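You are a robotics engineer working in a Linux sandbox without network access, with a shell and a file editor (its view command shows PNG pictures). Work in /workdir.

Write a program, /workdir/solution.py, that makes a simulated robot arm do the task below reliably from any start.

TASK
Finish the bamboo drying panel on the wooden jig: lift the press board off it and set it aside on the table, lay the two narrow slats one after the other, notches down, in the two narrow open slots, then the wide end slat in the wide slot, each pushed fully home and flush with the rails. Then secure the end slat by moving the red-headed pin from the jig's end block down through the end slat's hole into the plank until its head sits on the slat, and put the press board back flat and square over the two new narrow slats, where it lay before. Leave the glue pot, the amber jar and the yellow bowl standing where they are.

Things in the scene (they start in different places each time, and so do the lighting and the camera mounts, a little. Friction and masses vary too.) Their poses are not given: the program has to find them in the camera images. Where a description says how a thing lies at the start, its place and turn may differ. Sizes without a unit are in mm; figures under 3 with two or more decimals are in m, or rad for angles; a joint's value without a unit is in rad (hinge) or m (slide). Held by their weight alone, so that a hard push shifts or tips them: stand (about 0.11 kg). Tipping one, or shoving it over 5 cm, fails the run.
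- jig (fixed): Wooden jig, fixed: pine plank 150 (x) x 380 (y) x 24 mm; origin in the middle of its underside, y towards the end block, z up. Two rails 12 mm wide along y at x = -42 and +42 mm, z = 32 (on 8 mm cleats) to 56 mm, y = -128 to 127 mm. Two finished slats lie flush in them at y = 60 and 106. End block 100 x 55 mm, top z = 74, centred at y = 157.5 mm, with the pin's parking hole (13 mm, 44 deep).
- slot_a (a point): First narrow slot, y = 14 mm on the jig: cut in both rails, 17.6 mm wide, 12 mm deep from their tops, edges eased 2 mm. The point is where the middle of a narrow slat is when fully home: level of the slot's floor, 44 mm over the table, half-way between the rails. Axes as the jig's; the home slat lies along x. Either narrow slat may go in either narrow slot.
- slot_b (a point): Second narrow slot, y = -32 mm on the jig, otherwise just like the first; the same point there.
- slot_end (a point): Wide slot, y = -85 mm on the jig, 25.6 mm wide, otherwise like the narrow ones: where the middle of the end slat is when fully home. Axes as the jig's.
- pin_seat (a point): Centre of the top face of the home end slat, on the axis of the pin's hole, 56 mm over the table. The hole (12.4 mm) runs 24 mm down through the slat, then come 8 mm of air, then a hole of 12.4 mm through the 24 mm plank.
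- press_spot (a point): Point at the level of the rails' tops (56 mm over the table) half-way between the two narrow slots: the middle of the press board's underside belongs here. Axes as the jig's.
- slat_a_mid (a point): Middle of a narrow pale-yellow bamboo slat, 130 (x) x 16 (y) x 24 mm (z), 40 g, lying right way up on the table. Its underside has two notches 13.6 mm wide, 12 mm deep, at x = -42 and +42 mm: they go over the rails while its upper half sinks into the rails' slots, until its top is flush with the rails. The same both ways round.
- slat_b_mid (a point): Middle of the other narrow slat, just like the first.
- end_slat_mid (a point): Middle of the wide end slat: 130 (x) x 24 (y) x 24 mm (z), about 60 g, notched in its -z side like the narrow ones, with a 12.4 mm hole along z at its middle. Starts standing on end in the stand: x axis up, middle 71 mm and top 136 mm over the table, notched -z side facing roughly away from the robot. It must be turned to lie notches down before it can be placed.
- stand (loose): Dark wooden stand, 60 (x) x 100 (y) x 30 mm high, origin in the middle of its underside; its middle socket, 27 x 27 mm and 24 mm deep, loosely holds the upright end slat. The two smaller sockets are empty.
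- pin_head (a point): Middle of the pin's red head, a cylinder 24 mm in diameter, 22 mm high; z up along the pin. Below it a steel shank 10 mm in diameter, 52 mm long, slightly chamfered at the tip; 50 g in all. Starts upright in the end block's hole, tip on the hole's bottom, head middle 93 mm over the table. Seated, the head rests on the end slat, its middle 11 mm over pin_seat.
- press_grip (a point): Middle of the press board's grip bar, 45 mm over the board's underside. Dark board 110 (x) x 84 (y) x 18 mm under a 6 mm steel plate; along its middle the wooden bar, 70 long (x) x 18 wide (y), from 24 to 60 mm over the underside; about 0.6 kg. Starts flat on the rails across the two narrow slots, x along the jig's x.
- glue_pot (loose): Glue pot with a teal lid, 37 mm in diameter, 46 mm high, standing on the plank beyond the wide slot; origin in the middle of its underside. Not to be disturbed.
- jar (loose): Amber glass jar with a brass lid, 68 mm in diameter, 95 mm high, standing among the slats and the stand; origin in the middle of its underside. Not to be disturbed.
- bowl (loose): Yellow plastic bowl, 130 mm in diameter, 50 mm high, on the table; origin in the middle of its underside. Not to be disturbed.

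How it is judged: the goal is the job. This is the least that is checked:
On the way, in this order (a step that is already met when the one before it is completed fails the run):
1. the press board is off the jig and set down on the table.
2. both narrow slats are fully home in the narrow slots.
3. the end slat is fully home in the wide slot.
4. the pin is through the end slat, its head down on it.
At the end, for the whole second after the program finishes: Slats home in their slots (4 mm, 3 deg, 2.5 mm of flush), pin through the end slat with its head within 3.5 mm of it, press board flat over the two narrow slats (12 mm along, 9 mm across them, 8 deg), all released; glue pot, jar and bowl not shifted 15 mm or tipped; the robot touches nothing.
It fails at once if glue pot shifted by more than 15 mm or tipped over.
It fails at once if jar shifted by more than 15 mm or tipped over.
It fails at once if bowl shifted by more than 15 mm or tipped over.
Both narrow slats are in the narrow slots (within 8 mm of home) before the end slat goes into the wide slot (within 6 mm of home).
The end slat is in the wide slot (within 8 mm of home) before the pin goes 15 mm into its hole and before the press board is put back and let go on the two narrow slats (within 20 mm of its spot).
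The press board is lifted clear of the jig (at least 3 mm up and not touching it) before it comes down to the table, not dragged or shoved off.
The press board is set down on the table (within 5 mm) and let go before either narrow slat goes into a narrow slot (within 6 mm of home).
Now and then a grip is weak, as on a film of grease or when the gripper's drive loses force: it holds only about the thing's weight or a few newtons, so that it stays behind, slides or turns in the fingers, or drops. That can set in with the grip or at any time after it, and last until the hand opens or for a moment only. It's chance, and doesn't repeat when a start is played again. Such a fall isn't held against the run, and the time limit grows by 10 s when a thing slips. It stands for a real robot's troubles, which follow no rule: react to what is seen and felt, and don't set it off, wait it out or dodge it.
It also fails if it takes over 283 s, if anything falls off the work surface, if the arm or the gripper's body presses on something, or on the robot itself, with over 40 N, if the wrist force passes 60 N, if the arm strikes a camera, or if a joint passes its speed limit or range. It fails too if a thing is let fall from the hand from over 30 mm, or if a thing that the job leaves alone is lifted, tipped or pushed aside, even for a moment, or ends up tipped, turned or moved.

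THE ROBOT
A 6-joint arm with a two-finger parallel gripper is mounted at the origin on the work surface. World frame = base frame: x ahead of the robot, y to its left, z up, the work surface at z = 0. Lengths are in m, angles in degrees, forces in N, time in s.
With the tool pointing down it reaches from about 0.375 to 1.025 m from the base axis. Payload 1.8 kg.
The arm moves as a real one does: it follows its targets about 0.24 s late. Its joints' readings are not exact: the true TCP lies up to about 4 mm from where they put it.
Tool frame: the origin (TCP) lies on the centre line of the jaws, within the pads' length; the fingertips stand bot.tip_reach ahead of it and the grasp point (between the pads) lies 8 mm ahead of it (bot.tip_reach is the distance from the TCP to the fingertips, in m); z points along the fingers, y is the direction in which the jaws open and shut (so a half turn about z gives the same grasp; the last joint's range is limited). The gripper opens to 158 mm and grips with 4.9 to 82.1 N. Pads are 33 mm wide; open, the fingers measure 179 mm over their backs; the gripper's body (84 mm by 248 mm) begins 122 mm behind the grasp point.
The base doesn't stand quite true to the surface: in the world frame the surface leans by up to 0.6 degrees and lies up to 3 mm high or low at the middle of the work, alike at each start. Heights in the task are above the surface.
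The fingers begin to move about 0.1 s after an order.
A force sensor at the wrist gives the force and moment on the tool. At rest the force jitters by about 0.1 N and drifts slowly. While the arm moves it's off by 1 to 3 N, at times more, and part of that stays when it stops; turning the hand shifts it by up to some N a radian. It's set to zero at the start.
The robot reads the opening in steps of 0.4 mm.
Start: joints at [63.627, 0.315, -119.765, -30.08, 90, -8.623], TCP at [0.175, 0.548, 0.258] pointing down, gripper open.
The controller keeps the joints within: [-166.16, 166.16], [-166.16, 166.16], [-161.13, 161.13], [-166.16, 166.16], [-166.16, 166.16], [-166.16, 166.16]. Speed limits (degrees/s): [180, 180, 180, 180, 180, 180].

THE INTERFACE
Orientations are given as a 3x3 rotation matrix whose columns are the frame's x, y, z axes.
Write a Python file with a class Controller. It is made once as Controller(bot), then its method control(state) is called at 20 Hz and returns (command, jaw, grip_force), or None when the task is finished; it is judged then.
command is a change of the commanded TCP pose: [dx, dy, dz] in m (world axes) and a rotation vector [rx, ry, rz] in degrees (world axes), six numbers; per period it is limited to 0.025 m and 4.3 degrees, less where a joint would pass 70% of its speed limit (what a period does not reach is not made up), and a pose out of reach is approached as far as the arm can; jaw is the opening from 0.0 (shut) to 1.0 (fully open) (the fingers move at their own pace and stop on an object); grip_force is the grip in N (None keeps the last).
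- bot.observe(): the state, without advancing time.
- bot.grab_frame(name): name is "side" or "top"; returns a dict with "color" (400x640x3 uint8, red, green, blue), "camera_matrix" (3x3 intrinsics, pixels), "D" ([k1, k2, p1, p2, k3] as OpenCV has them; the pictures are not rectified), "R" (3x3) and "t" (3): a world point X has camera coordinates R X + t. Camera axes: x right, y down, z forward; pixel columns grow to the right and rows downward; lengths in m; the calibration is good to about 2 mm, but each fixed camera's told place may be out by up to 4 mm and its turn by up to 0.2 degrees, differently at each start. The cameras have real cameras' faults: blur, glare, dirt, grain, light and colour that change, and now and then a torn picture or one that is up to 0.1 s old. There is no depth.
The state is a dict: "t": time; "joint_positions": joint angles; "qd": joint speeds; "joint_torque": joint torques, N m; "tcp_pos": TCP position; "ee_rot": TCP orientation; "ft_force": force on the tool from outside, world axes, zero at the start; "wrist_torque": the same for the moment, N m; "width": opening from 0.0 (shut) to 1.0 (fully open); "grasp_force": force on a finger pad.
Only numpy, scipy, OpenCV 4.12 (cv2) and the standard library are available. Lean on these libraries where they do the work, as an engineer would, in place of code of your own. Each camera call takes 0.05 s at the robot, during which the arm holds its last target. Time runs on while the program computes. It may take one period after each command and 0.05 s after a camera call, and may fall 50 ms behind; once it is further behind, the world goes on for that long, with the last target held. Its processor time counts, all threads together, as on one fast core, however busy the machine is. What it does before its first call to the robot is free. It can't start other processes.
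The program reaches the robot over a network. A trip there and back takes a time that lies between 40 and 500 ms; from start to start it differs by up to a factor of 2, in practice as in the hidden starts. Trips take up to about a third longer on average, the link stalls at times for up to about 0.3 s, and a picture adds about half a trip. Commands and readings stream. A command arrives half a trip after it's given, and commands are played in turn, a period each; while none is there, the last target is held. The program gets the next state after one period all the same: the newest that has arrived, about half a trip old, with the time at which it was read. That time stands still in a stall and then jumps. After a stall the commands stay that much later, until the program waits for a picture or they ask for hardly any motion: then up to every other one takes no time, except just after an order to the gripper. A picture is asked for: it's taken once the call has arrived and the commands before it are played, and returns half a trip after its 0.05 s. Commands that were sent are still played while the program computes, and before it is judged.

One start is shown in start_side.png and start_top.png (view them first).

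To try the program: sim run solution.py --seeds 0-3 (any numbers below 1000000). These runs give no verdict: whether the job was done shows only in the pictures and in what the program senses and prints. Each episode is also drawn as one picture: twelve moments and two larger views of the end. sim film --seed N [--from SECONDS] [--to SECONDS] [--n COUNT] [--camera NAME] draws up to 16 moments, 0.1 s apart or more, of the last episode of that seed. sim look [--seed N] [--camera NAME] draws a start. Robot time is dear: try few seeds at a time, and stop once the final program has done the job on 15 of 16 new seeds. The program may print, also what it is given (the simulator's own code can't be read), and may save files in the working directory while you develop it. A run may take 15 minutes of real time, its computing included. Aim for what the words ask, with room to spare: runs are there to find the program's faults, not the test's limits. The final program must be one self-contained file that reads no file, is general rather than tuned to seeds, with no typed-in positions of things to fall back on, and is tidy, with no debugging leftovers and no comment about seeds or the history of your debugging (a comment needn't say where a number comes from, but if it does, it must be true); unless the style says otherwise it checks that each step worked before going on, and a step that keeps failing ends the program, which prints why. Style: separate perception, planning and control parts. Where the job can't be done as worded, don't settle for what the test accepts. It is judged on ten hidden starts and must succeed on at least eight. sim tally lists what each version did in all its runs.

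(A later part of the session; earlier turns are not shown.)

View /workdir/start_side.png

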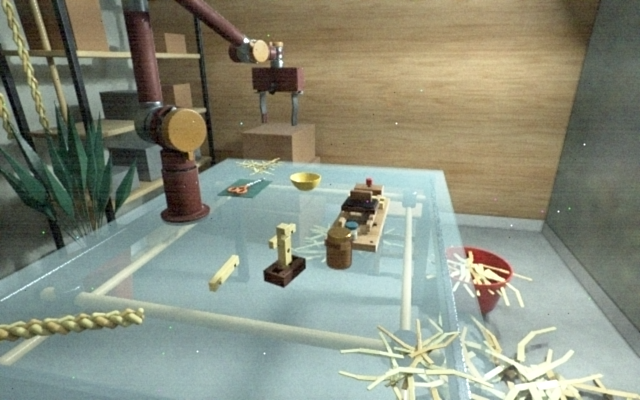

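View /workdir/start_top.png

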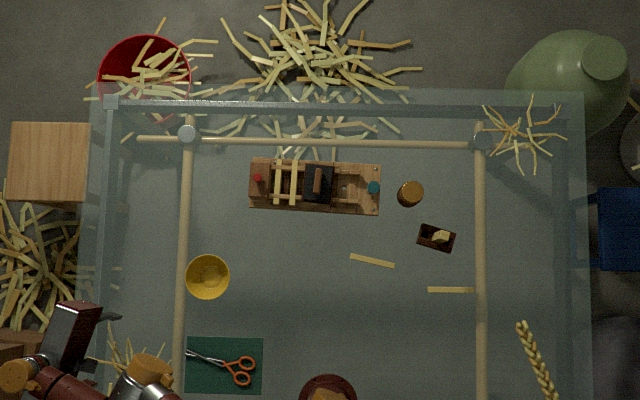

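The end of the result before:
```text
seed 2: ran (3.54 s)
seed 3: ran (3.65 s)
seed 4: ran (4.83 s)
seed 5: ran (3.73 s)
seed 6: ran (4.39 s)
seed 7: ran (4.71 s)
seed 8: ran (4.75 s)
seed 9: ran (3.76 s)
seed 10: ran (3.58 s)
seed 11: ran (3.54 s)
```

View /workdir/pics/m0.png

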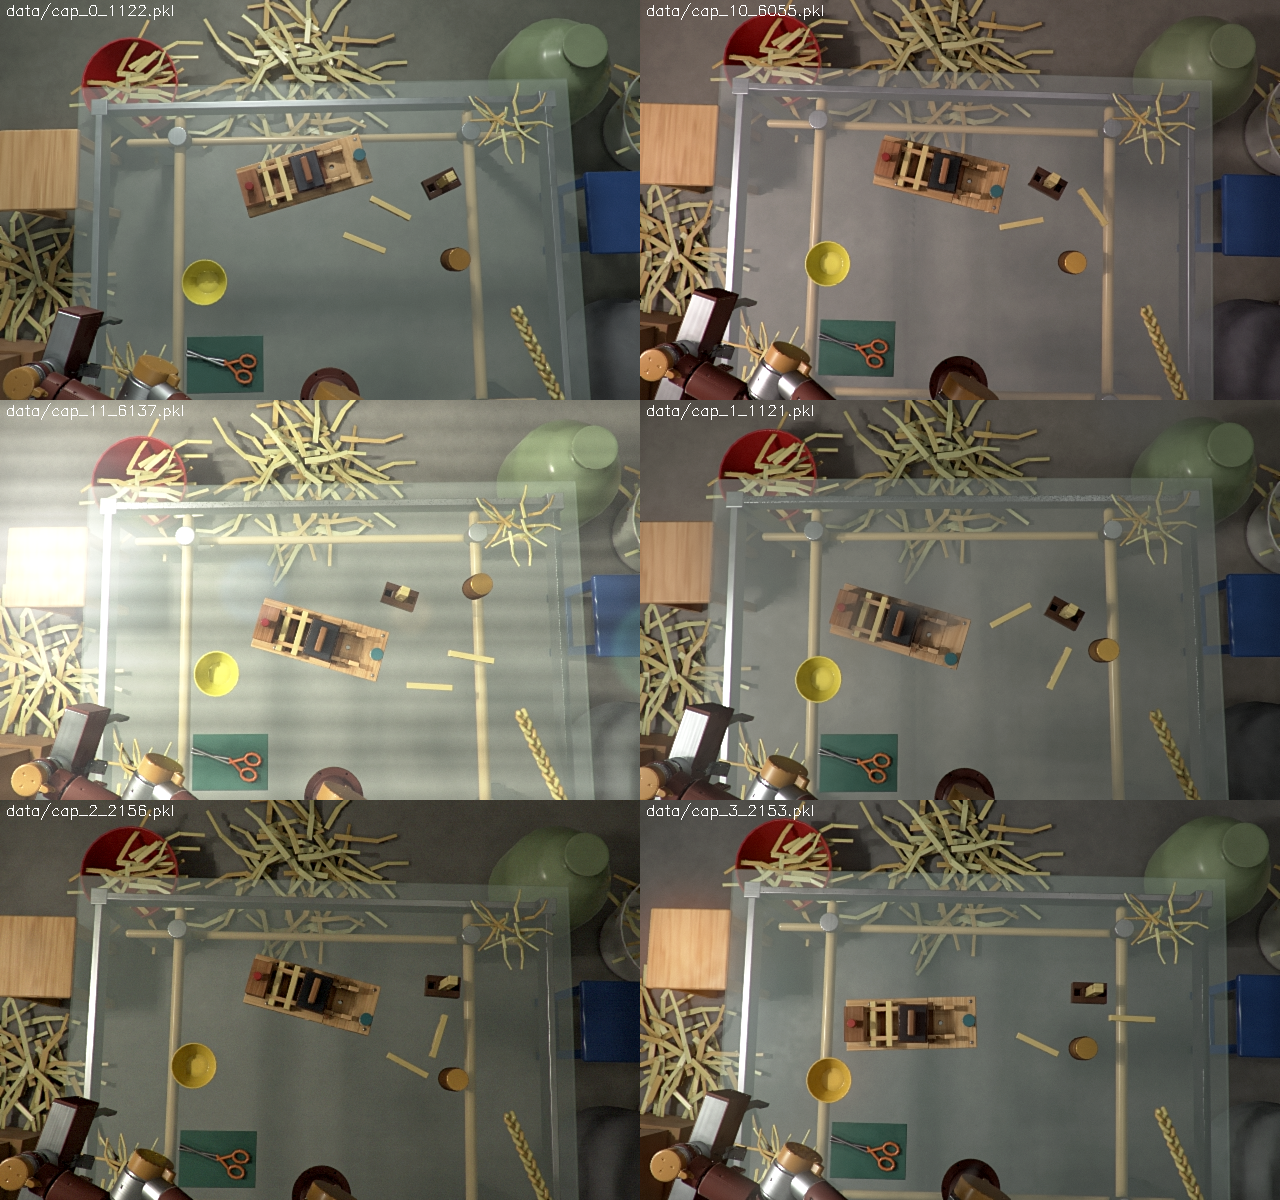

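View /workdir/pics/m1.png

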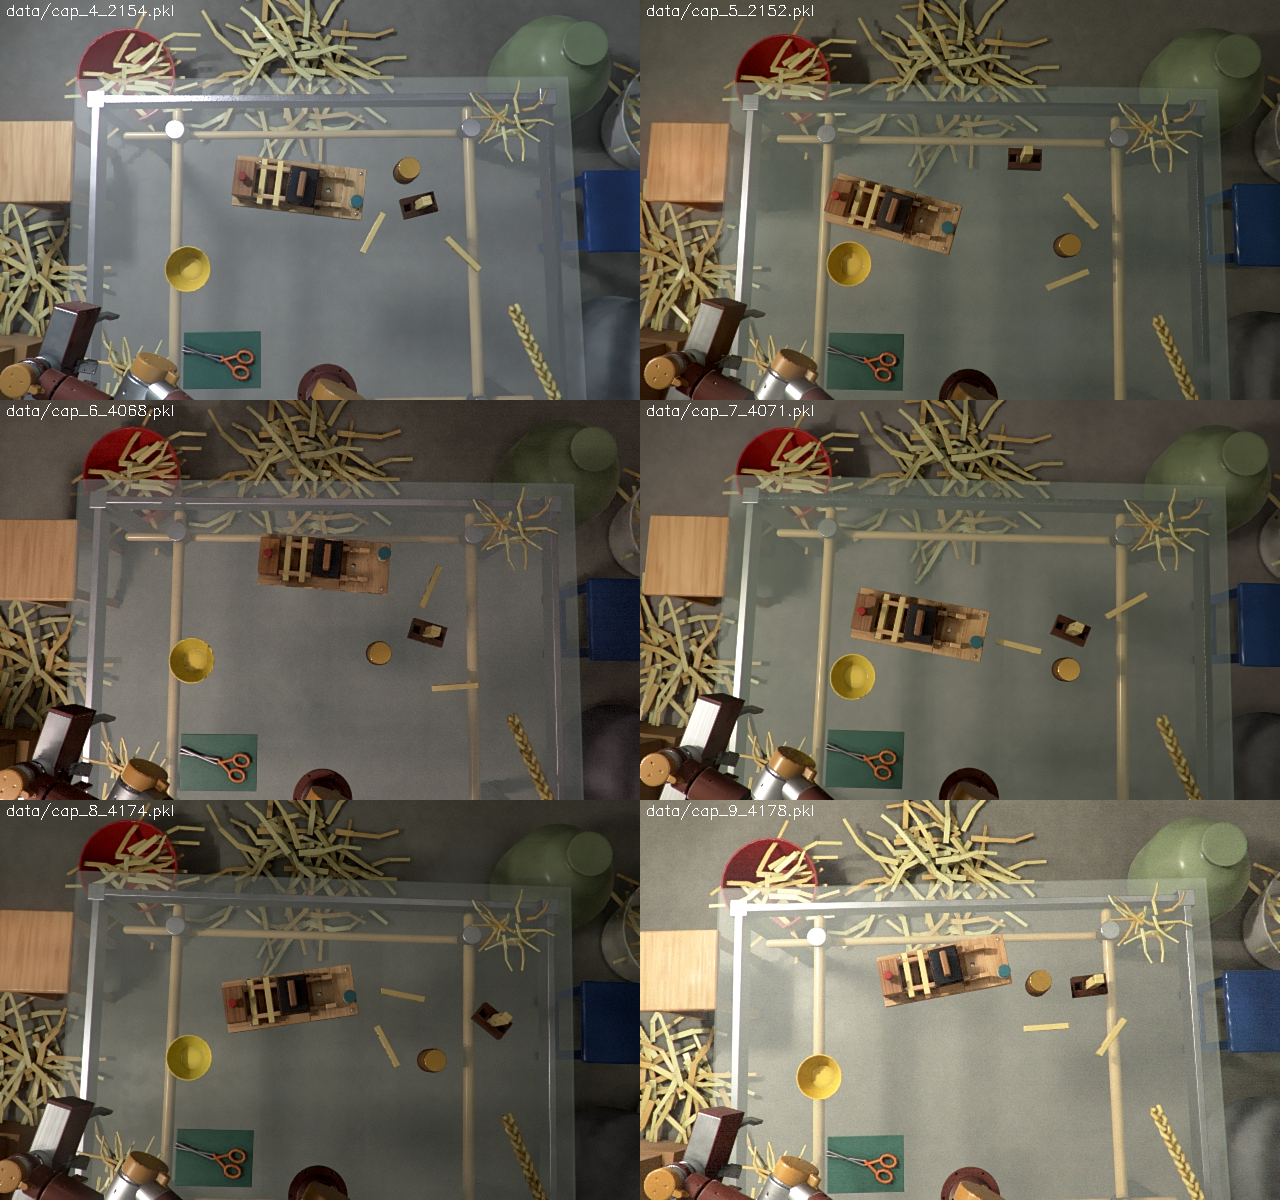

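```bash
cd /workdir; cat > dev/zoom.py <<'E'
import pickle,glob,cv2,numpy as np
fs=sorted(glob.glob('data/cap_*'))
ims=[]
for f in [fs[0],fs[2],fs[5]]:
    fr=pickle.load(open(f,'rb'))
    im=np.mean([x['color'] for x in fr['top']],axis=0).astype(np.uint8)[:,:,::-1].copy()
    ims.append(cv2.resize(im[130:290,190:520],None,fx=4,fy=4,interpolation=cv2.INTER_CUBIC))
cv2.imwrite('pics/z0.png',np.vstack(ims[:2]))
ims=[]
for f in [fs[0],fs[5]]:
    fr=pickle.load(open(f,'rb'))
    im=np.mean([x['color'] for x in fr['side']],axis=0).astype(np.uint8)[:,:,::-1].copy()
    ims.append(cv2.resize(im[160:330,190:440],None,fx=4,fy=4,interpolation=cv2.INTER_CUBIC))
cv2.imwrite('pics/z1.png',np.vstack(ims[:2]))
for f in fs:
    fr=pickle.load(open(f,'rb'))
    print(f,[(-fr[c][0]['R'].T@fr[c][0]['t']).round(3) for c in fr], [np.round([x['color'].mean() for x in fr['top']],1)])
E
python3 dev/zoom.py
```

View /workdir/pics/z0.png

View /workdir/pics/z1.png

```text
data/cap_0_1122.pkl [array([3.590e-01, 1.000e-03, 1.498e+00]), array([ 0.738, -1.04 ,  0.476])] [array([ 99.7, 100.3, 100.3,  99.5,  98.9])]
data/cap_10_6055.pkl [array([ 0.394, -0.007,  1.508]), array([ 0.756, -1.038,  0.499])] [array([97.4, 97.2, 97.2, 95.8, 98.9])]
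data/cap_11_6137.pkl [array([ 0.366, -0.007,  1.507]), array([ 0.745, -1.057,  0.502])] [array([163.3, 159.4, 163.6, 160.3, 158.6])]
data/cap_1_1121.pkl [array([ 0.374, -0.009,  1.475]), array([ 0.739, -1.055,  0.461])] [array([93.8, 92.8, 92.8, 92.8, 92.8])]
data/cap_2_2156.pkl [array([0.368, 0.019, 1.501]), array([ 0.734, -1.038,  0.497])] [array([75.4, 75.2, 77.1, 75.1, 76.5])]
data/cap_3_2153.pkl [array([0.382, 0.002, 1.502]), array([ 0.718, -1.033,  0.461])] [array([89.4, 94.2, 93.5, 91. , 91. ])]
data/cap_4_2154.pkl [array([0.368, 0.013, 1.489]), array([ 0.722, -1.043,  0.48 ])] [array([107.9, 109.9, 109.9, 109.9, 113.1])]
data/cap_5_2152.pkl [array([ 0.359, -0.012,  1.502]), array([ 0.754, -1.067,  0.49 ])] [array([82.1, 81.5, 81. , 79.8, 82.5])]
data/cap_6_4068.pkl [array([ 0.396, -0.013,  1.49 ]), array([ 0.74 , -1.056,  0.473])] [array([80.6, 80.5, 82.9, 80.1, 80.9])]
data/cap_7_4071.pkl [array([ 0.356, -0.008,  1.481]), array([ 0.721, -1.06 ,  0.481])] [array([88.1, 88.3, 87.5, 88.1, 88.3])]
data/cap_8_4174.pkl [array([0.39 , 0.011, 1.492]), array([ 0.754, -1.052,  0.499])] [array([66.1, 71. , 69.7, 71.3, 70.4])]
data/cap_9_4178.pkl [array([ 0.367, -0.   ,  1.501]), array([ 0.752, -1.039,  0.485])] [array([140. , 141.9, 141.9, 140.6, 146.9])]
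```

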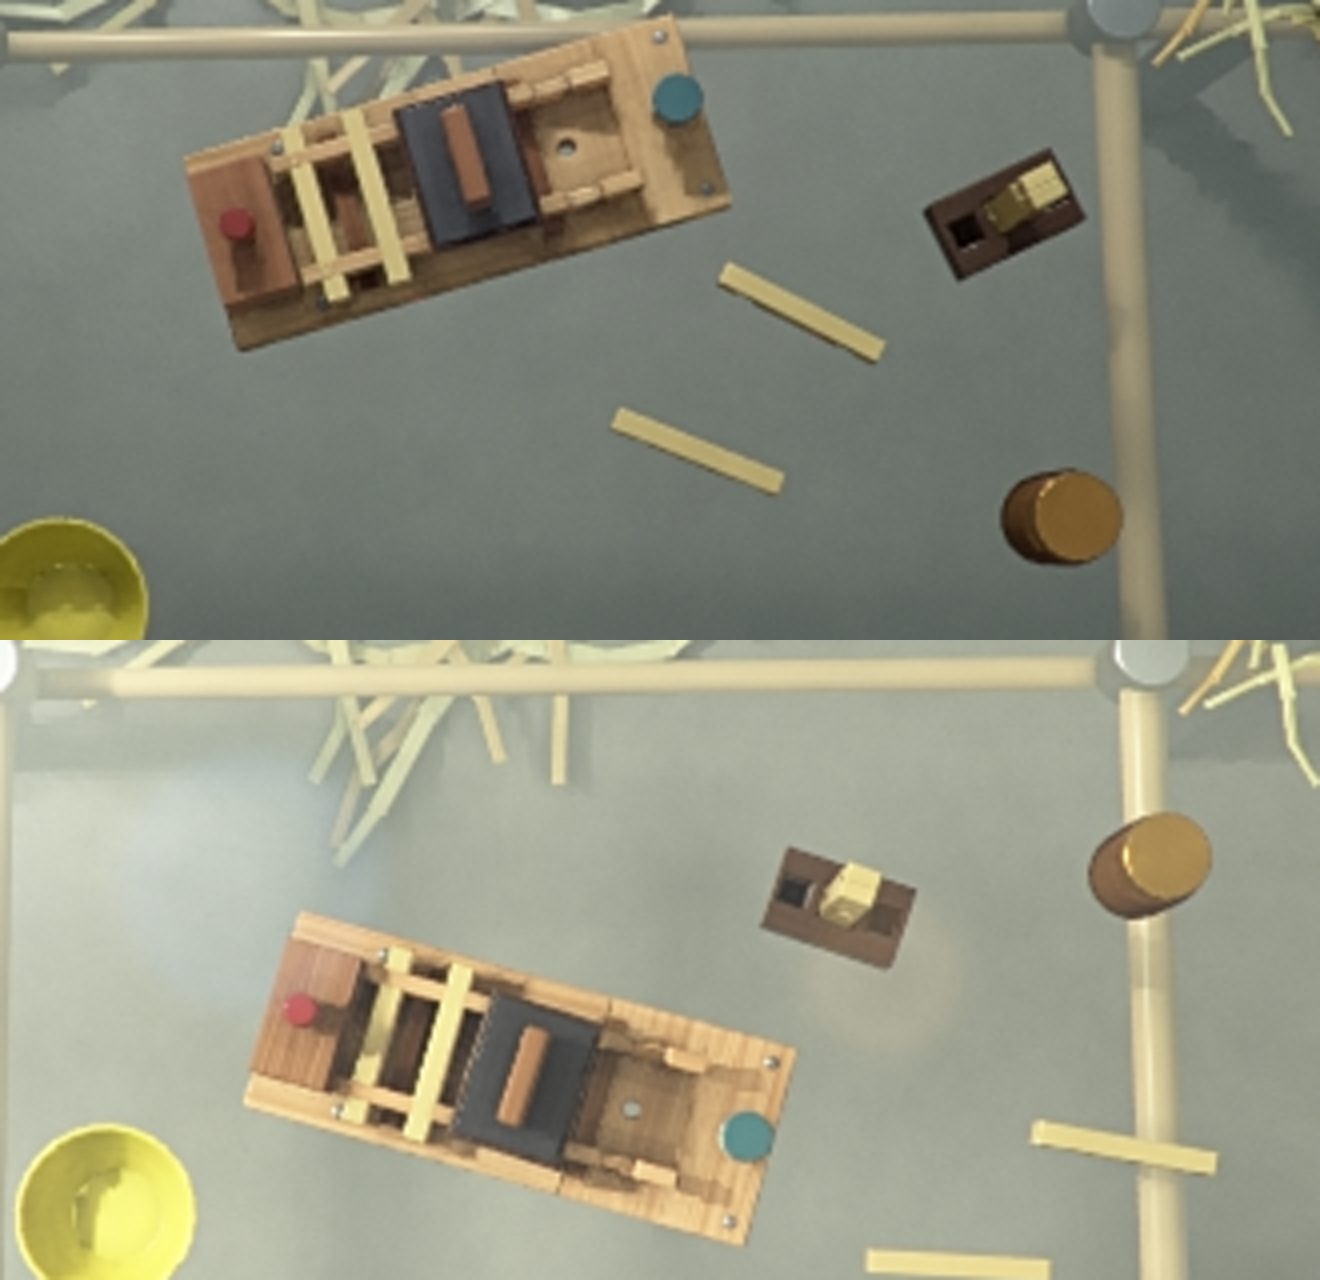

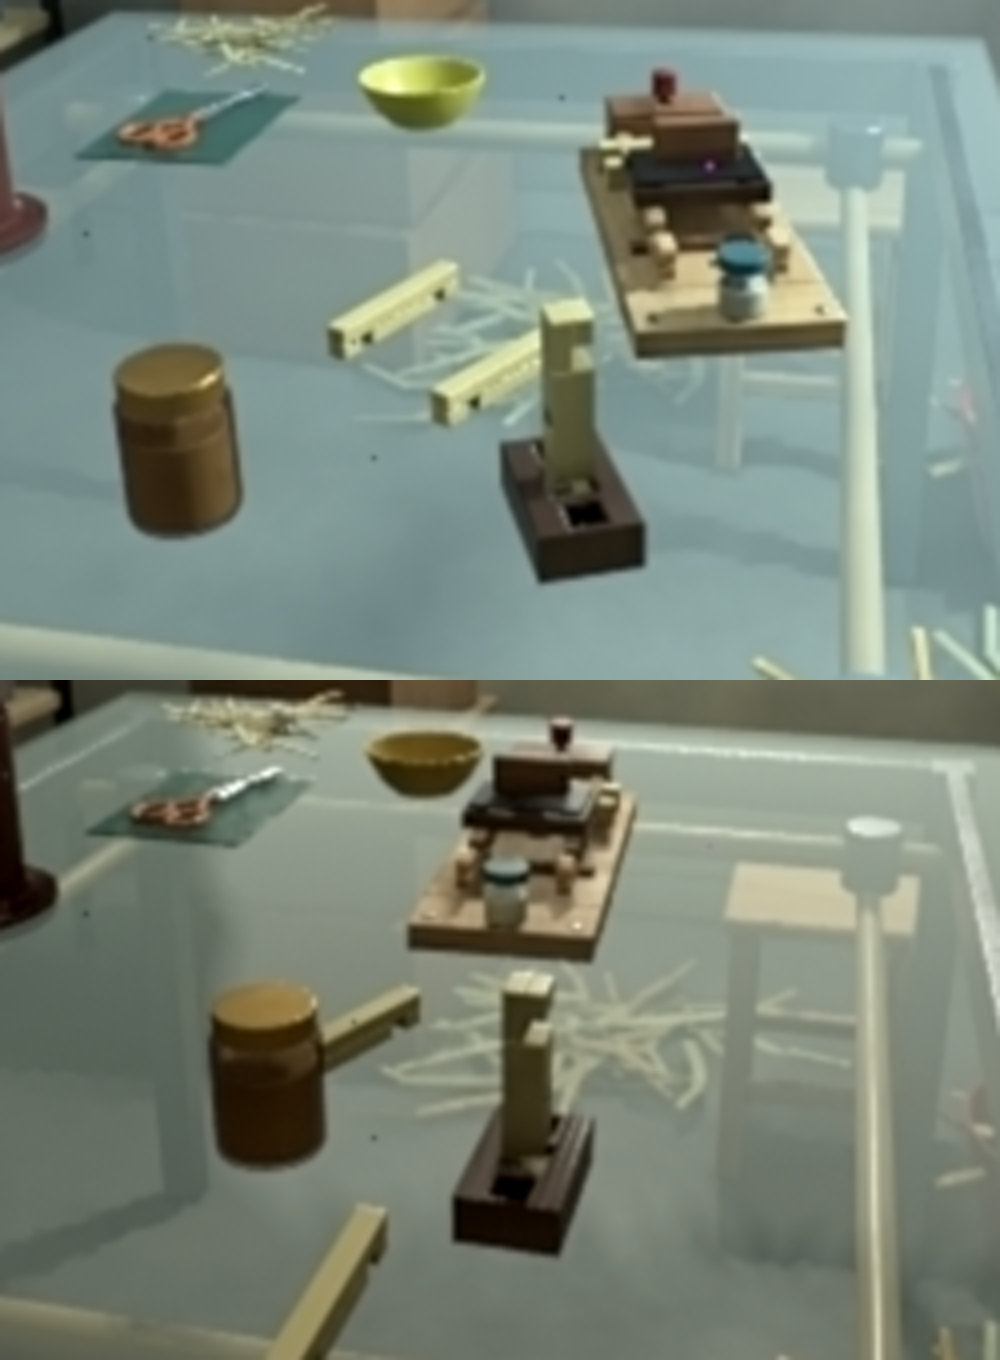

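```bash
cd /workdir; cat > dev/feat.py <<'E'
import pickle,glob,cv2,numpy as np
fs=sorted(glob.glob('data/cap_*'))
rows=[]
for f in [fs[i] for i in (1,2,3,8,11)]:
    fr=pickle.load(open(f,'rb'))
    im=np.median([x['color'] for x in fr['top'][:3]],axis=0).astype(np.float32)
    sm=cv2.resize(im,None,fx=.25,fy=.25,interpolation=cv2.INTER_AREA).astype(np.uint8)
    bg=cv2.resize(cv2.GaussianBlur(cv2.medianBlur(sm,35).astype(np.float32),(0,0),4),(640,400))
    n=im/bg; R,G,B=n.transpose(2,0,1); L=n.mean(2)
    y=((R+G)/2-B)/(L+.1); r=(R-G)/(L+.1)
    rows.append(np.hstack([np.clip(a,0,1)[90:330,130:560] for a in (y*1.3+.1,r*2+.3,L/2)]))
cv2.imwrite('pics/f.png',np.vstack(rows)*255)
E
python3 dev/feat.py
```

View /workdir/pics/f.png

```text
[ WARN:0@0.168] global loadsave.cpp:1063 imwrite_ Unsupported depth image for selected encoder is fallbacked to CV_8U.
```

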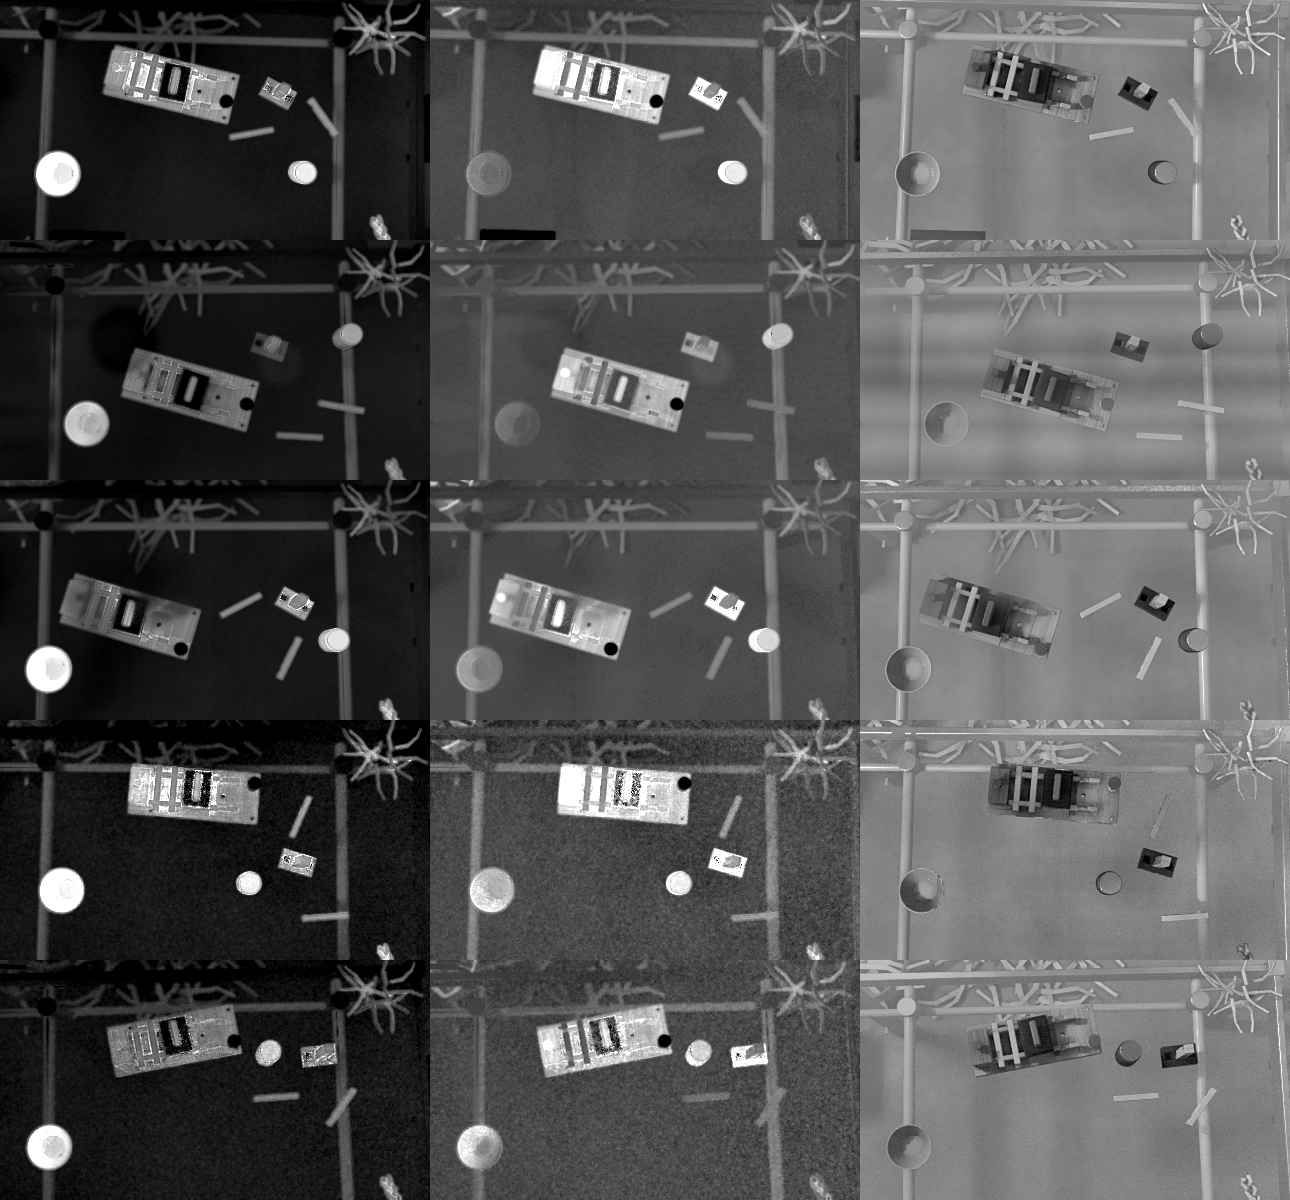

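```bash
cd /workdir; cat > dev/p0_head.py <<'E'
"""Finish the bamboo drying panel.

Parts of the program:
  geometry    sizes from the task sheet, small helpers
  perception  finds the things in the top camera's pictures
  planning    arm kinematics, free places on the table, grasp poses
  control     streamed, force-guarded motions of the arm and the gripper
  job         the steps of the task, each with its check and its retries

Lengths are in m, forces in N, angles in rad unless a name says degrees.
"""
from collections import deque, namedtuple

import cv2
import numpy as np
from scipy.optimize import least_squares
from scipy.spatial.transform import Rotation

# =============================================================================
# Geometry
# =============================================================================
MM = 0.001
UP = np.array([0.0, 0.0, 1.0])

PLANK = (0.150, 0.380, 0.024)
RAIL_X, RAIL_WIDTH, RAIL_TOP = 0.042, 0.012, 0.056
FINISHED_Y = (0.060, 0.106)
NARROW_SLOTS_Y, WIDE_SLOT_Y, SLOT_DEPTH = (0.014, -0.032), -0.085, 0.012
BLOCK, BLOCK_Y = (0.100, 0.055, 0.074), 0.1575
SLAT_LENGTH, SLAT_HEIGHT, NARROW, WIDE = 0.130, 0.024, 0.016, 0.024
STAND, END_SLAT_TOP = (0.060, 0.100, 0.030), 0.136
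PIN_DIAMETER, PIN_HEAD, PIN_SHANK, PIN_PARKED_Z = 0.024, 0.022, 0.052, 0.093
BOARD, BAR, PRESS_Y = (0.110, 0.084, 0.024), (0.070, 0.018, 0.060), -0.009
JAR, BOWL, POT = (0.068, 0.095), (0.130, 0.050), (0.037, 0.070)   # diameter, top


class Failure(Exception):
    """The job can't go on."""


class Setback(Exception):
    """A step went wrong, but may be tried again after a new look."""


class Pose(namedtuple("Pose", "x y yaw")):
    """Place and turn of a thing on the table."""

    @property
    def xy(self):
        return np.array([self.x, self.y])

    @property
    def ex(self):
        return np.array([np.cos(self.yaw), np.sin(self.yaw), 0.0])

    @property
    def ey(self):
        return np.array([-np.sin(self.yaw), np.cos(self.yaw), 0.0])

    def point(self, x=0.0, y=0.0, z=0.0):
        x, y, z = (np.asarray(v, float)[..., None] for v in (x, y, z))
        return np.array([self.x, self.y, 0.0]) + x * self.ex + y * self.ey + z * UP

    def moved(self, x=0.0, y=0.0, turn=0.0):
        return Pose(*self.point(x, y)[:2], self.yaw + turn)

    def local(self, xy):
        d = np.asarray(xy)[..., :2] - self.xy
        return d @ self.ex[:2], d @ self.ey[:2]


def wrap(angle, period=2 * np.pi):
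    return (angle + period / 2) % period - period / 2


E
cat > dev/p1_perc.py <<'E'
# =============================================================================
# Perception
# =============================================================================
SEARCH_MIDDLE, SEARCH_HALF = (0.55, -0.08), (0.36, 0.60)   # the table within reach
CELL = 0.003


class Picture:
    """Median of a few top-camera frames, with its colours taken relative to the table's."""

    def __init__(self, frames):
        first = frames[0]
        self.K, self.D, self.R, self.t = (
            np.asarray(first[k], float) for k in ("camera_matrix", "D", "R", "t"))
        self.eye = -self.R.T @ self.t
        stack = np.array([f["color"] for f in frames], np.float32)
        means = stack.mean(axis=(1, 2), keepdims=True)
        image = np.median(stack * (means.mean(axis=0) / means), axis=0).astype(np.float32)
        small = cv2.resize(image, None, fx=0.25, fy=0.25, interpolation=cv2.INTER_AREA)
        table = cv2.medianBlur(np.clip(small, 1, 255).astype(np.uint8), 35).astype(np.float32)
        table = cv2.resize(cv2.GaussianBlur(table, (0, 0), 4), image.shape[1::-1])
        self.colour = image / table
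        r, g, b = cv2.split(self.colour)
        light = (r + g + b) / 3
        self.maps = {"light": light,
                     "yellow": ((r + g) / 2 - b) / (light + 0.1),
                     "red": (r - g) / (light + 0.1)}

    def pixels(self, points):
        cam = points @ self.R.T + self.t
        u = cam[..., :2] / cam[..., 2:]
        r2 = (u ** 2).sum(axis=-1, keepdims=True)
        u = u * (1 + r2 * (self.D[0] + r2 * (self.D[1] + r2 * self.D[4])))
        return (u * np.diag(self.K)[:2] + self.K[:2, 2]).astype(np.float32)

    def sample(self, image, points, how=cv2.INTER_LINEAR):
        """Values of an image at a 2-D array of world points."""
        return cv2.remap(image, self.pixels(points), None, how, borderMode=cv2.BORDER_REPLICATE)

    def patch(self, name, pose, x, y, z, size_x, size_y):
        """Mean of a map over a level rectangle given in a thing's frame."""
        u, v = np.meshgrid(np.linspace(-0.5, 0.5, 9), np.linspace(-0.5, 0.5, 9))
        return float(self.sample(self.maps[name], pose.point(x + u * size_x, y + v * size_y, z)).mean())

    def blank(self, pose, size, margin=0.003):
        """Paints a box over in the table's colour, so that later searches pass it by."""
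        x, y, z = np.meshgrid([-1, 1], [-1, 1], [0, 1])
        corners = pose.point(x * (size[0] / 2 + margin), y * (size[1] / 2 + margin), z * size[2])
        self._blank(corners.reshape(-1, 3))

    def blank_round(self, pose, diameter, top):
        a, z = np.meshgrid(np.linspace(0, 2 * np.pi, 24), [0, top])
        radius = diameter / 2 + 0.004
        self._blank(pose.point(radius * np.cos(a), radius * np.sin(a), z).reshape(-1, 3))

    def _blank(self, points):
        hull = cv2.convexHull(np.round(self.pixels(points)).astype(np.int32))
        for name, image in self.maps.items():
            cv2.fillConvexPoly(image, hull, 1.0 if name == "light" else 0.0)

    def scan(self, score, z, yaws, middle=SEARCH_MIDDLE, half=SEARCH_HALF, reach=0.09):
        """Best pose at height z. score(box) rates all places at once; box(map, x, y, size_x,
        size_y) is the mean of a map over a rectangle in the frame of the thing looked for."""
        n, pad = int(np.hypot(*half) / CELL) + 1, int(reach / CELL) + 1
        axis = np.arange(-n - pad, n + pad + 1) * CELL
        grid = Pose(*middle, 0.0).point(*np.meshgrid(axis, axis), z)
        level = {name: self.sample(image, grid) for name, image in self.maps.items()}
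        u, v = np.meshgrid(*[axis[pad:-pad].astype(np.float32)] * 2)
        best = (-np.inf, None)
        for yaw in yaws:
            turn = cv2.getRotationMatrix2D((n + pad, n + pad), np.degrees(yaw), 1.0)
            turned, means = {}, {}

            def box(name, x, y, size_x, size_y):
                if name not in turned:
                    turned[name] = cv2.warpAffine(level[name], turn, grid.shape[:2])
                kernel = tuple(int(s / CELL / 2) * 2 + 1 for s in (size_x, size_y))
                if (name, kernel) not in means:
                    means[name, kernel] = cv2.blur(turned[name], kernel)
                col, row = pad + round(x / CELL), pad + round(y / CELL)
                return means[name, kernel][row:row + 2 * n + 1, col:col + 2 * n + 1]

            c, s = float(np.cos(yaw)), float(np.sin(yaw))
            inside = (abs(c * u - s * v) <= half[0]) & (abs(s * u + c * v) <= half[1])
            rating = np.where(inside, score(box), -np.inf)
            i = np.unravel_index(rating.argmax(), rating.shape)
            if rating[i] > best[0]:
                best = (float(rating[i]), Pose(*middle, yaw).moved(u[i], v[i]))
        return best

    def fit_edges(self, pose, boxes, windows=(0.007, 0.004, 0.003)):
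        """Refines a pose on the top edges of boxes (x, y, size_x, size_y, top, height).
        An edge whose side face shows in the picture is blurred by it and counts for little."""
        spots = []
        for x, y, size_x, size_y, top, height in boxes:
            for nx, ny in ((1, 0), (-1, 0), (0, 1), (0, -1)):
                length = (size_y if nx else size_x) - 0.005
                count = max(1, round(length / 0.02))
                mid_x, mid_y = x + nx * size_x / 2, y + ny * size_y / 2
                to_eye = self.eye - pose.point(mid_x, mid_y, top)
                shown = max(0.0, height * to_eye @ (nx * pose.ex + ny * pose.ey) / to_eye[2])
                weight = 1 / (1 + (shown / 0.001) ** 2) + 0.05
                for s in ((np.arange(count) + 0.5) / count - 0.5) * length:
                    spots.append((mid_x - ny * s, mid_y + nx * s, top, nx, ny, length / count, weight))
        x, y, z, nx, ny, length, weight = np.array(spots).T
        step = 0.0005
        for window in windows:
            across = np.arange(-window - 3 * step, window + 3.5 * step, step)
            along = np.linspace(-0.5, 0.5, 7)[:, None]
            px, py, pz, ax, ay, span = (a[:, None, None] for a in (x, y, z, nx, ny, length))
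            points = pose.point(px + ax * across - ay * span * along,
                                py + ay * across + ax * span * along, pz)
            profile = self.sample(self.colour, points.reshape(-1, len(across), 3), cv2.INTER_CUBIC)
            profile = profile.reshape(len(x), len(along), -1, 3).mean(axis=1)
            slope = profile[:, 4:] - profile[:, :-4]
            grey = slope.mean(axis=2, keepdims=True)
            strength = np.sqrt((grey[..., 0]) ** 2 + 3 * ((slope - grey) ** 2).sum(axis=2))
            rows, k = np.arange(len(x)), strength[:, 1:-1].argmax(axis=1) + 1
            before, peak, after = (strength[rows, k + d] for d in (-1, 0, 1))
            bend = np.minimum(before - 2 * peak + after, -1e-6)
            offset = across[k + 2] + step * np.clip((before - after) / (2 * bend), -1, 1)
            trust = weight * np.minimum(1.0, peak / np.median(peak)) * (peak >= np.maximum(before, after))
            design = np.column_stack([nx, ny, x * ny - y * nx])
            shift, robust = np.zeros(3), np.ones(len(x))
            for _ in range(8):
                w = np.sqrt(trust * robust)
                shift = np.linalg.lstsq(design * w[:, None], offset * w, rcond=None)[0]
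                robust = 1 / (1 + ((offset - design @ shift) / 0.0008) ** 2)
            pose = pose.moved(*shift)
        return pose


def half_turn(step_degrees):
    return np.radians(np.arange(-90, 90, step_degrees))


def ring(box, name, size_x, size_y, gap, width):
    """Means over four strips around a rectangle."""
    x, y = size_x / 2 + gap + width / 2, size_y / 2 + gap + width / 2
    return [box(name, x, 0, width, size_y), box(name, -x, 0, width, size_y),
            box(name, 0, y, size_x, width), box(name, 0, -y, size_x, width)]


def find_jig(pic):
    def score(box):
        rim = ring(box, "red", PLANK[0] - 0.036, PLANK[1] - 0.036, 0.0, 0.015)
        return sum(rim) / 4 + np.minimum.reduce(rim) - sum(ring(box, "red", *PLANK[:2], 0.003, 0.015)) / 2

    rating, pose = pic.scan(score, PLANK[2], half_turn(3), reach=0.22)
    if rating < 0.08:
        raise Failure("the jig is not in the picture")
    pose = pic.fit_edges(pose, [(0, 0, *PLANK, PLANK[2])], (0.014, 0.007, 0.004))

    def block_end(p):
        slats = sum(pic.patch("light", p, 0, y, RAIL_TOP, 0.11, 0.008) for y in FINISHED_Y) / 2
        gaps = sum(pic.patch("light", p, 0, y, RAIL_TOP, 0.05, 0.008) for y in (0.083, 0.040)) / 2
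        return slats - gaps + 2 * pic.patch("red", p, 0, BLOCK_Y, BLOCK[2], 0.08, 0.04)

    pose = max(pose, pose.moved(turn=np.pi), key=block_end)
    boxes = [(0, 0, *PLANK, PLANK[2]), (0, BLOCK_Y, *BLOCK, 0.05)]
    boxes += [(0, y, SLAT_LENGTH, NARROW, RAIL_TOP, SLAT_HEIGHT) for y in FINISHED_Y]
    return pic.fit_edges(pose, boxes, (0.005, 0.003, 0.003))


def find_press(pic, base, **where):
    """The press board with its underside at height base: rating and pose."""
    def score(box):
        plate = [box("yellow", 0, y, 0.09, 0.015) + 0.5 * box("light", 0, y, 0.09, 0.015)
                 for y in (-0.027, 0.027)]
        bar = box("yellow", 0, 0, 0.06, 0.012) + box("red", 0, 0, 0.06, 0.012)
        return np.minimum(bar, 0.7) + 0.5 * box("light", 0, 0, 0.06, 0.012) - np.maximum(*plate)

    rating, pose = pic.scan(score, base + BAR[2], half_turn(5), **where)
    boxes = [(0, 0, *BAR[:2], base + BAR[2], BAR[2] - BOARD[2]),
             (0, 0, *BOARD[:2], base + 0.018, 0.018)]
    return rating, pic.fit_edges(pose, boxes)


def find_round(pic, weights, diameter, z, **where):
    """A round thing that stands out from what is about it in a mix of the maps."""
    def score(box):
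        def mix(x, y, size):
            return sum(w * box(name, x, y, size, size) for name, w in weights.items())
        angles = np.arange(8) * np.pi / 4
        inner = [mix(0.28 * diameter * np.cos(a), 0.28 * diameter * np.sin(a), diameter / 4) for a in angles]
        outer = [mix(0.72 * diameter * np.cos(a), 0.72 * diameter * np.sin(a), diameter / 4) for a in angles]
        return (np.minimum.reduce(inner) + sum(inner) / 8 - sum(outer) / 8) / 2

    return pic.scan(score, z, [0.0], reach=diameter, **where)


def find_stand(pic):
    def score(box):
        def dark_wood(x, y, size_x, size_y):
            return box("red", x, y, size_x, size_y) - box("light", x, y, size_x, size_y)
        inner = [dark_wood(x, y, 0.021, 0.045) for x in (-0.018, 0.018) for y in (-0.024, 0.024)]
        outer = [r - l for r, l in zip(ring(box, "red", *STAND[:2], 0.003, 0.009),
                                       ring(box, "light", *STAND[:2], 0.003, 0.009))]
        return np.minimum(sum(inner) / 4 - sum(outer) / 4, sum(inner) / 4 + 1)

    rating, pose = pic.scan(score, STAND[2], half_turn(5))
    if rating < 0.15:
        raise Failure("the stand is not in the picture")
    pose = pic.fit_edges(pose, [(0, 0, *STAND, STAND[2])], (0.009, 0.005, 0.003))
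    away = pose.xy / np.linalg.norm(pose.xy) + (1.0, 0.0)
    return pose if pose.ex[:2] @ away > 0 else pose.moved(turn=np.pi)


def find_slat(pic, width, top, **where):
    """A slat lying level with its upper face at height top: rating and pose."""
    def score(box):
        pieces = (-0.043, 0.0, 0.043)
        inner = [box("yellow", x, 0, 0.039, width - 0.004) for x in pieces]
        flanks = [box("yellow", 0, s * (width / 2 + 0.010), 0.12, 0.006) for s in (-1, 1)]
        ends = [box("yellow", s * 0.075, 0, 0.009, width - 0.004) for s in (-1, 1)]
        around = 0.3 * (np.maximum(*flanks) + np.maximum(*ends)) + 0.1 * (sum(flanks) + sum(ends))
        return (np.minimum.reduce(inner) + sum(inner) / 3) / 2 - around

    rating, pose = pic.scan(score, top - 0.006, half_turn(4), **where)
    return rating, pic.fit_edges(pose, [(0, 0, SLAT_LENGTH, width, top, top)])


E
cat > dev/tp.py <<'E'
import pickle,glob,sys,time
exec(open('dev/p0_head.py').read()+open('dev/p1_perc.py').read())
cv2.setNumThreads(1)
def draw(im,pic,pose,sx,sy,z,c,k=2):
    P=pose.point(np.array([1,1,-1,-1])*sx/2,np.array([1,-1,-1,1])*sy/2,z)
    cv2.polylines(im,[np.round(((pic.pixels(P)+.5)*k-.5)*16).astype(np.int32)],True,c,1,cv2.LINE_AA,4)
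ims=[]
for f in sorted(glob.glob('data/cap_*')):
    fr=pickle.load(open(f,'rb'))['top']
    out=[]
    for sub in (fr[:2],fr[2:]):
        t=time.time()
        pic=Picture(sub); jig=find_jig(pic)
        rp,press=find_press(pic,RAIL_TOP,middle=jig.point(0,PRESS_Y)[:2],half=(.03,.03))
        rpin,pin=find_round(pic,{'red':1,'yellow':-.5},.024,.104,middle=jig.point(0,BLOCK_Y)[:2],half=(.03,.03))
        rpot,pot=find_round(pic,{'red':-1,'yellow':-.5},.037,.07,middle=jig.point(0,-.16)[:2],half=(.07,.07))
        pic.blank(jig,PLANK);pic.blank(jig.moved(0,BLOCK_Y),BLOCK)
        rb,bowl=find_round(pic,{'yellow':1},.13,.05); pic.blank_round(bowl,*BOWL)
        rj,jar=find_round(pic,{'yellow':1},.068,.08); pic.blank_round(jar,*JAR)
        st=find_stand(pic); pic.blank(st,STAND); pic.blank(st,(.024,.024,.136))
        sl=[]
        for i in range(3):
            r,s=find_slat(pic,NARROW,.024); pic.blank(s,(.13,.016,.024)); sl.append((r,s))
        out.append(np.array([jig,press,st]+sorted([s for r,s in sl[:2]])))
    d=out[0]-out[1]
    print(f,'%.1fs'%(time.time()-t),np.round([rp,rpin,rpot,rb,rj]+[r for r,s in sl],2),'jig',np.round(jig,3),'press',np.round(jig.local(press.xy),4),round(np.degrees(wrap(press.yaw-jig.yaw,np.pi)),1),'pin',np.round(jig.local(pin.xy),4),'pot',np.round(jig.local(pot.xy),3),'stand',np.round(st,2))
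    print('    rep',np.round(np.hypot(d[:,0],d[:,1])*1e3,1),np.round(np.degrees(wrap(d[:,2],np.pi)),2))
    im=cv2.resize(fr[0]['color'][:,:,::-1],None,fx=2,fy=2,interpolation=cv2.INTER_CUBIC)
    draw(im,pic,jig,*PLANK,(255,0,0));draw(im,pic,press,*BAR[:2],.116,(0,255,0));draw(im,pic,st,*STAND,(255,0,255));draw(im,pic,st,.024,.024,.136,(255,0,255))
    draw(im,pic,jar,.068,.068,.095,(0,0,255));draw(im,pic,bowl,.13,.13,.05,(0,0,255))
    for r,s in sl[:2]: draw(im,pic,s,.13,.016,.024,(0,0,255))
    ims.append(im[240:620,320:1060])
cv2.imwrite('pics/m0.png',np.vstack([np.hstack(ims[i*2:i*2+2]) for i in range(3)]))
cv2.imwrite('pics/m1.png',np.vstack([np.hstack(ims[i*2:i*2+2]) for i in range(3,6)]))
E
python3 dev/tp.py
```

View /workdir/pics/m0.png

```text
data/cap_0_1122.pkl 1.6s [0.84 0.4  0.55 0.72 0.56 0.32 0.31 0.2 ] jig [0.641 0.07  0.269] press [-0.0028 -0.0101] -0.6 pin [-0.0037  0.1554] pot [ 0.001 -0.167] stand [ 0.61 -0.33  0.42]
    rep [0.  0.1 0.1 0.1 0. ] [-0.02 -0.06 -0.09 -0.05 -0.05]
data/cap_10_6055.pkl 1.6s [1.   0.48 0.76 0.74 0.63 0.32 0.24 0.21] jig [ 0.617  0.067 -0.215] press [-0.0005 -0.0123] 2.1 pin [-0.0023  0.1539] pot [-0.017 -0.167] stand [ 0.6  -0.25 -0.47]
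    rep [0.  0.1 0.1 0.  0.1] [ 0.02 -0.05  0.06 -0.05  0.04]
data/cap_11_6137.pkl 1.6s [0.76 0.33 0.53 0.49 0.38 0.26 0.21 0.15] jig [ 0.449  0.035 -0.281] press [-0.0031 -0.0058] -1.9 pin [-0.      0.1575] pot [ 0.002 -0.169] stand [ 0.57 -0.2  -0.34]
    rep [0.  0.  0.1 0.1 0.2] [-0.12 -0.12  0.03 -0.05  0.02]
data/cap_1_1121.pkl 1.7s [0.85 0.22 0.71 0.7  0.57 0.31 0.3  0.22] jig [ 0.492  0.185 -0.291] press [ 0.0024 -0.0064] 1.4 pin [0.     0.1575] pot [-0.051 -0.169] stand [ 0.53 -0.29 -0.51]
    rep [0.  0.  0.1 0.1 0.1] [-0.02  0.05 -0.16 -0.    0.  ]
data/cap_2_2156.pkl 1.7s [1.04 0.55 0.83 0.81 0.65 0.35 0.33 0.22] jig [ 0.586  0.037 -0.247] press [ 0.     -0.0074] -2.3 pin [-0.      0.1575] pot [-0.035 -0.169] stand [ 0.62 -0.35 -0.02]
    rep [0.1 0.2 0.1 0.1 0.1] [ 0.05 -0.27  0.3   0.03  0.12]
data/cap_3_2153.pkl 1.8s [0.82 0.41 0.7  0.76 0.65 0.34 0.33 0.22] jig [0.474 0.182 0.048] press [-0.0037 -0.0108] -1.8 pin [-1.000e-04  1.545e-01] pot [ 0.003 -0.169] stand [ 0.58 -0.34 -0.01]
    rep [0.  0.1 0.1 0.1 0. ] [ 0.01  0.16 -0.09  0.03 -0.07]
data/cap_4_2154.pkl 1.6s [0.91 0.32 0.71 0.7  0.56 0.3  0.29 0.18] jig [ 0.594  0.075 -0.132] press [-0.0041 -0.0106] -2.9 pin [-0.      0.1575] pot [-0.026 -0.169] stand [ 0.54 -0.27  0.22]
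    rep [0.  0.  0.  0.  0.1] [-0.02 -0.    0.    0.   -0.08]
data/cap_5_2152.pkl 1.7s [0.79 0.48 0.75 0.79 0.69 0.36 0.31 0.23] jig [ 0.532  0.239 -0.254] press [ 0.0005 -0.0216] -1.8 pin [1.000e-04 1.451e-01] pot [-0.001 -0.179] stand [ 0.7  -0.16 -0.03]
    rep [0.1 0.  0.1 0.2 0.1] [-0.01 -0.09  0.03  0.01  0.07]
data/cap_6_4068.pkl 1.6s [1.04 0.55 0.74 0.8  0.66 0.38 0.32 0.25] jig [ 0.678 -0.    -0.07 ] press [ 0.0029 -0.0079] -1.0 pin [-0.      0.1575] pot [ 0.034 -0.17 ] stand [ 0.48 -0.3  -0.28]
    rep [0.1 0.1 0.1 0.1 0.2] [ 0.06  0.39 -0.25  0.14  0.  ]
data/cap_7_4071.pkl 1.5s [0.89 0.56 0.75 0.75 0.62 0.34 0.3  0.23] jig [ 0.488  0.152 -0.163] press [-0.0023 -0.0064] 2.4 pin [0.0005 0.1545] pot [-0.023 -0.17 ] stand [ 0.48 -0.28 -0.37]
    rep [0.  0.  0.1 0.  0.1] [ 0.02 -0.01  0.1   0.09  0.05]
data/cap_8_4174.pkl 1.6s [0.91 0.58 0.82 0.8  0.68 0.35 0.34 0.25] jig [0.565 0.094 0.171] press [ 0.0023 -0.0104] -1.0 pin [-0.0005  0.1545] pot [-0.023 -0.168] stand [ 0.51 -0.5  -0.67]
    rep [0.1 0.  0.1 0.1 0.1] [-0.06  0.24 -0.08 -0.03 -0.1 ]
data/cap_9_4178.pkl 1.6s [0.91 0.4  0.65 0.61 0.53 0.27 0.27 0.18] jig [0.665 0.062 0.164] press [ 0.0004 -0.006 ] 2.5 pin [-0.0035  0.155 ] pot [-0.044 -0.168] stand [ 0.61 -0.36  0.06]
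    rep [0.1 0.1 0.1 0.5 0.1] [ 0.06 -0.22  0.27  0.05 -0.11]
```

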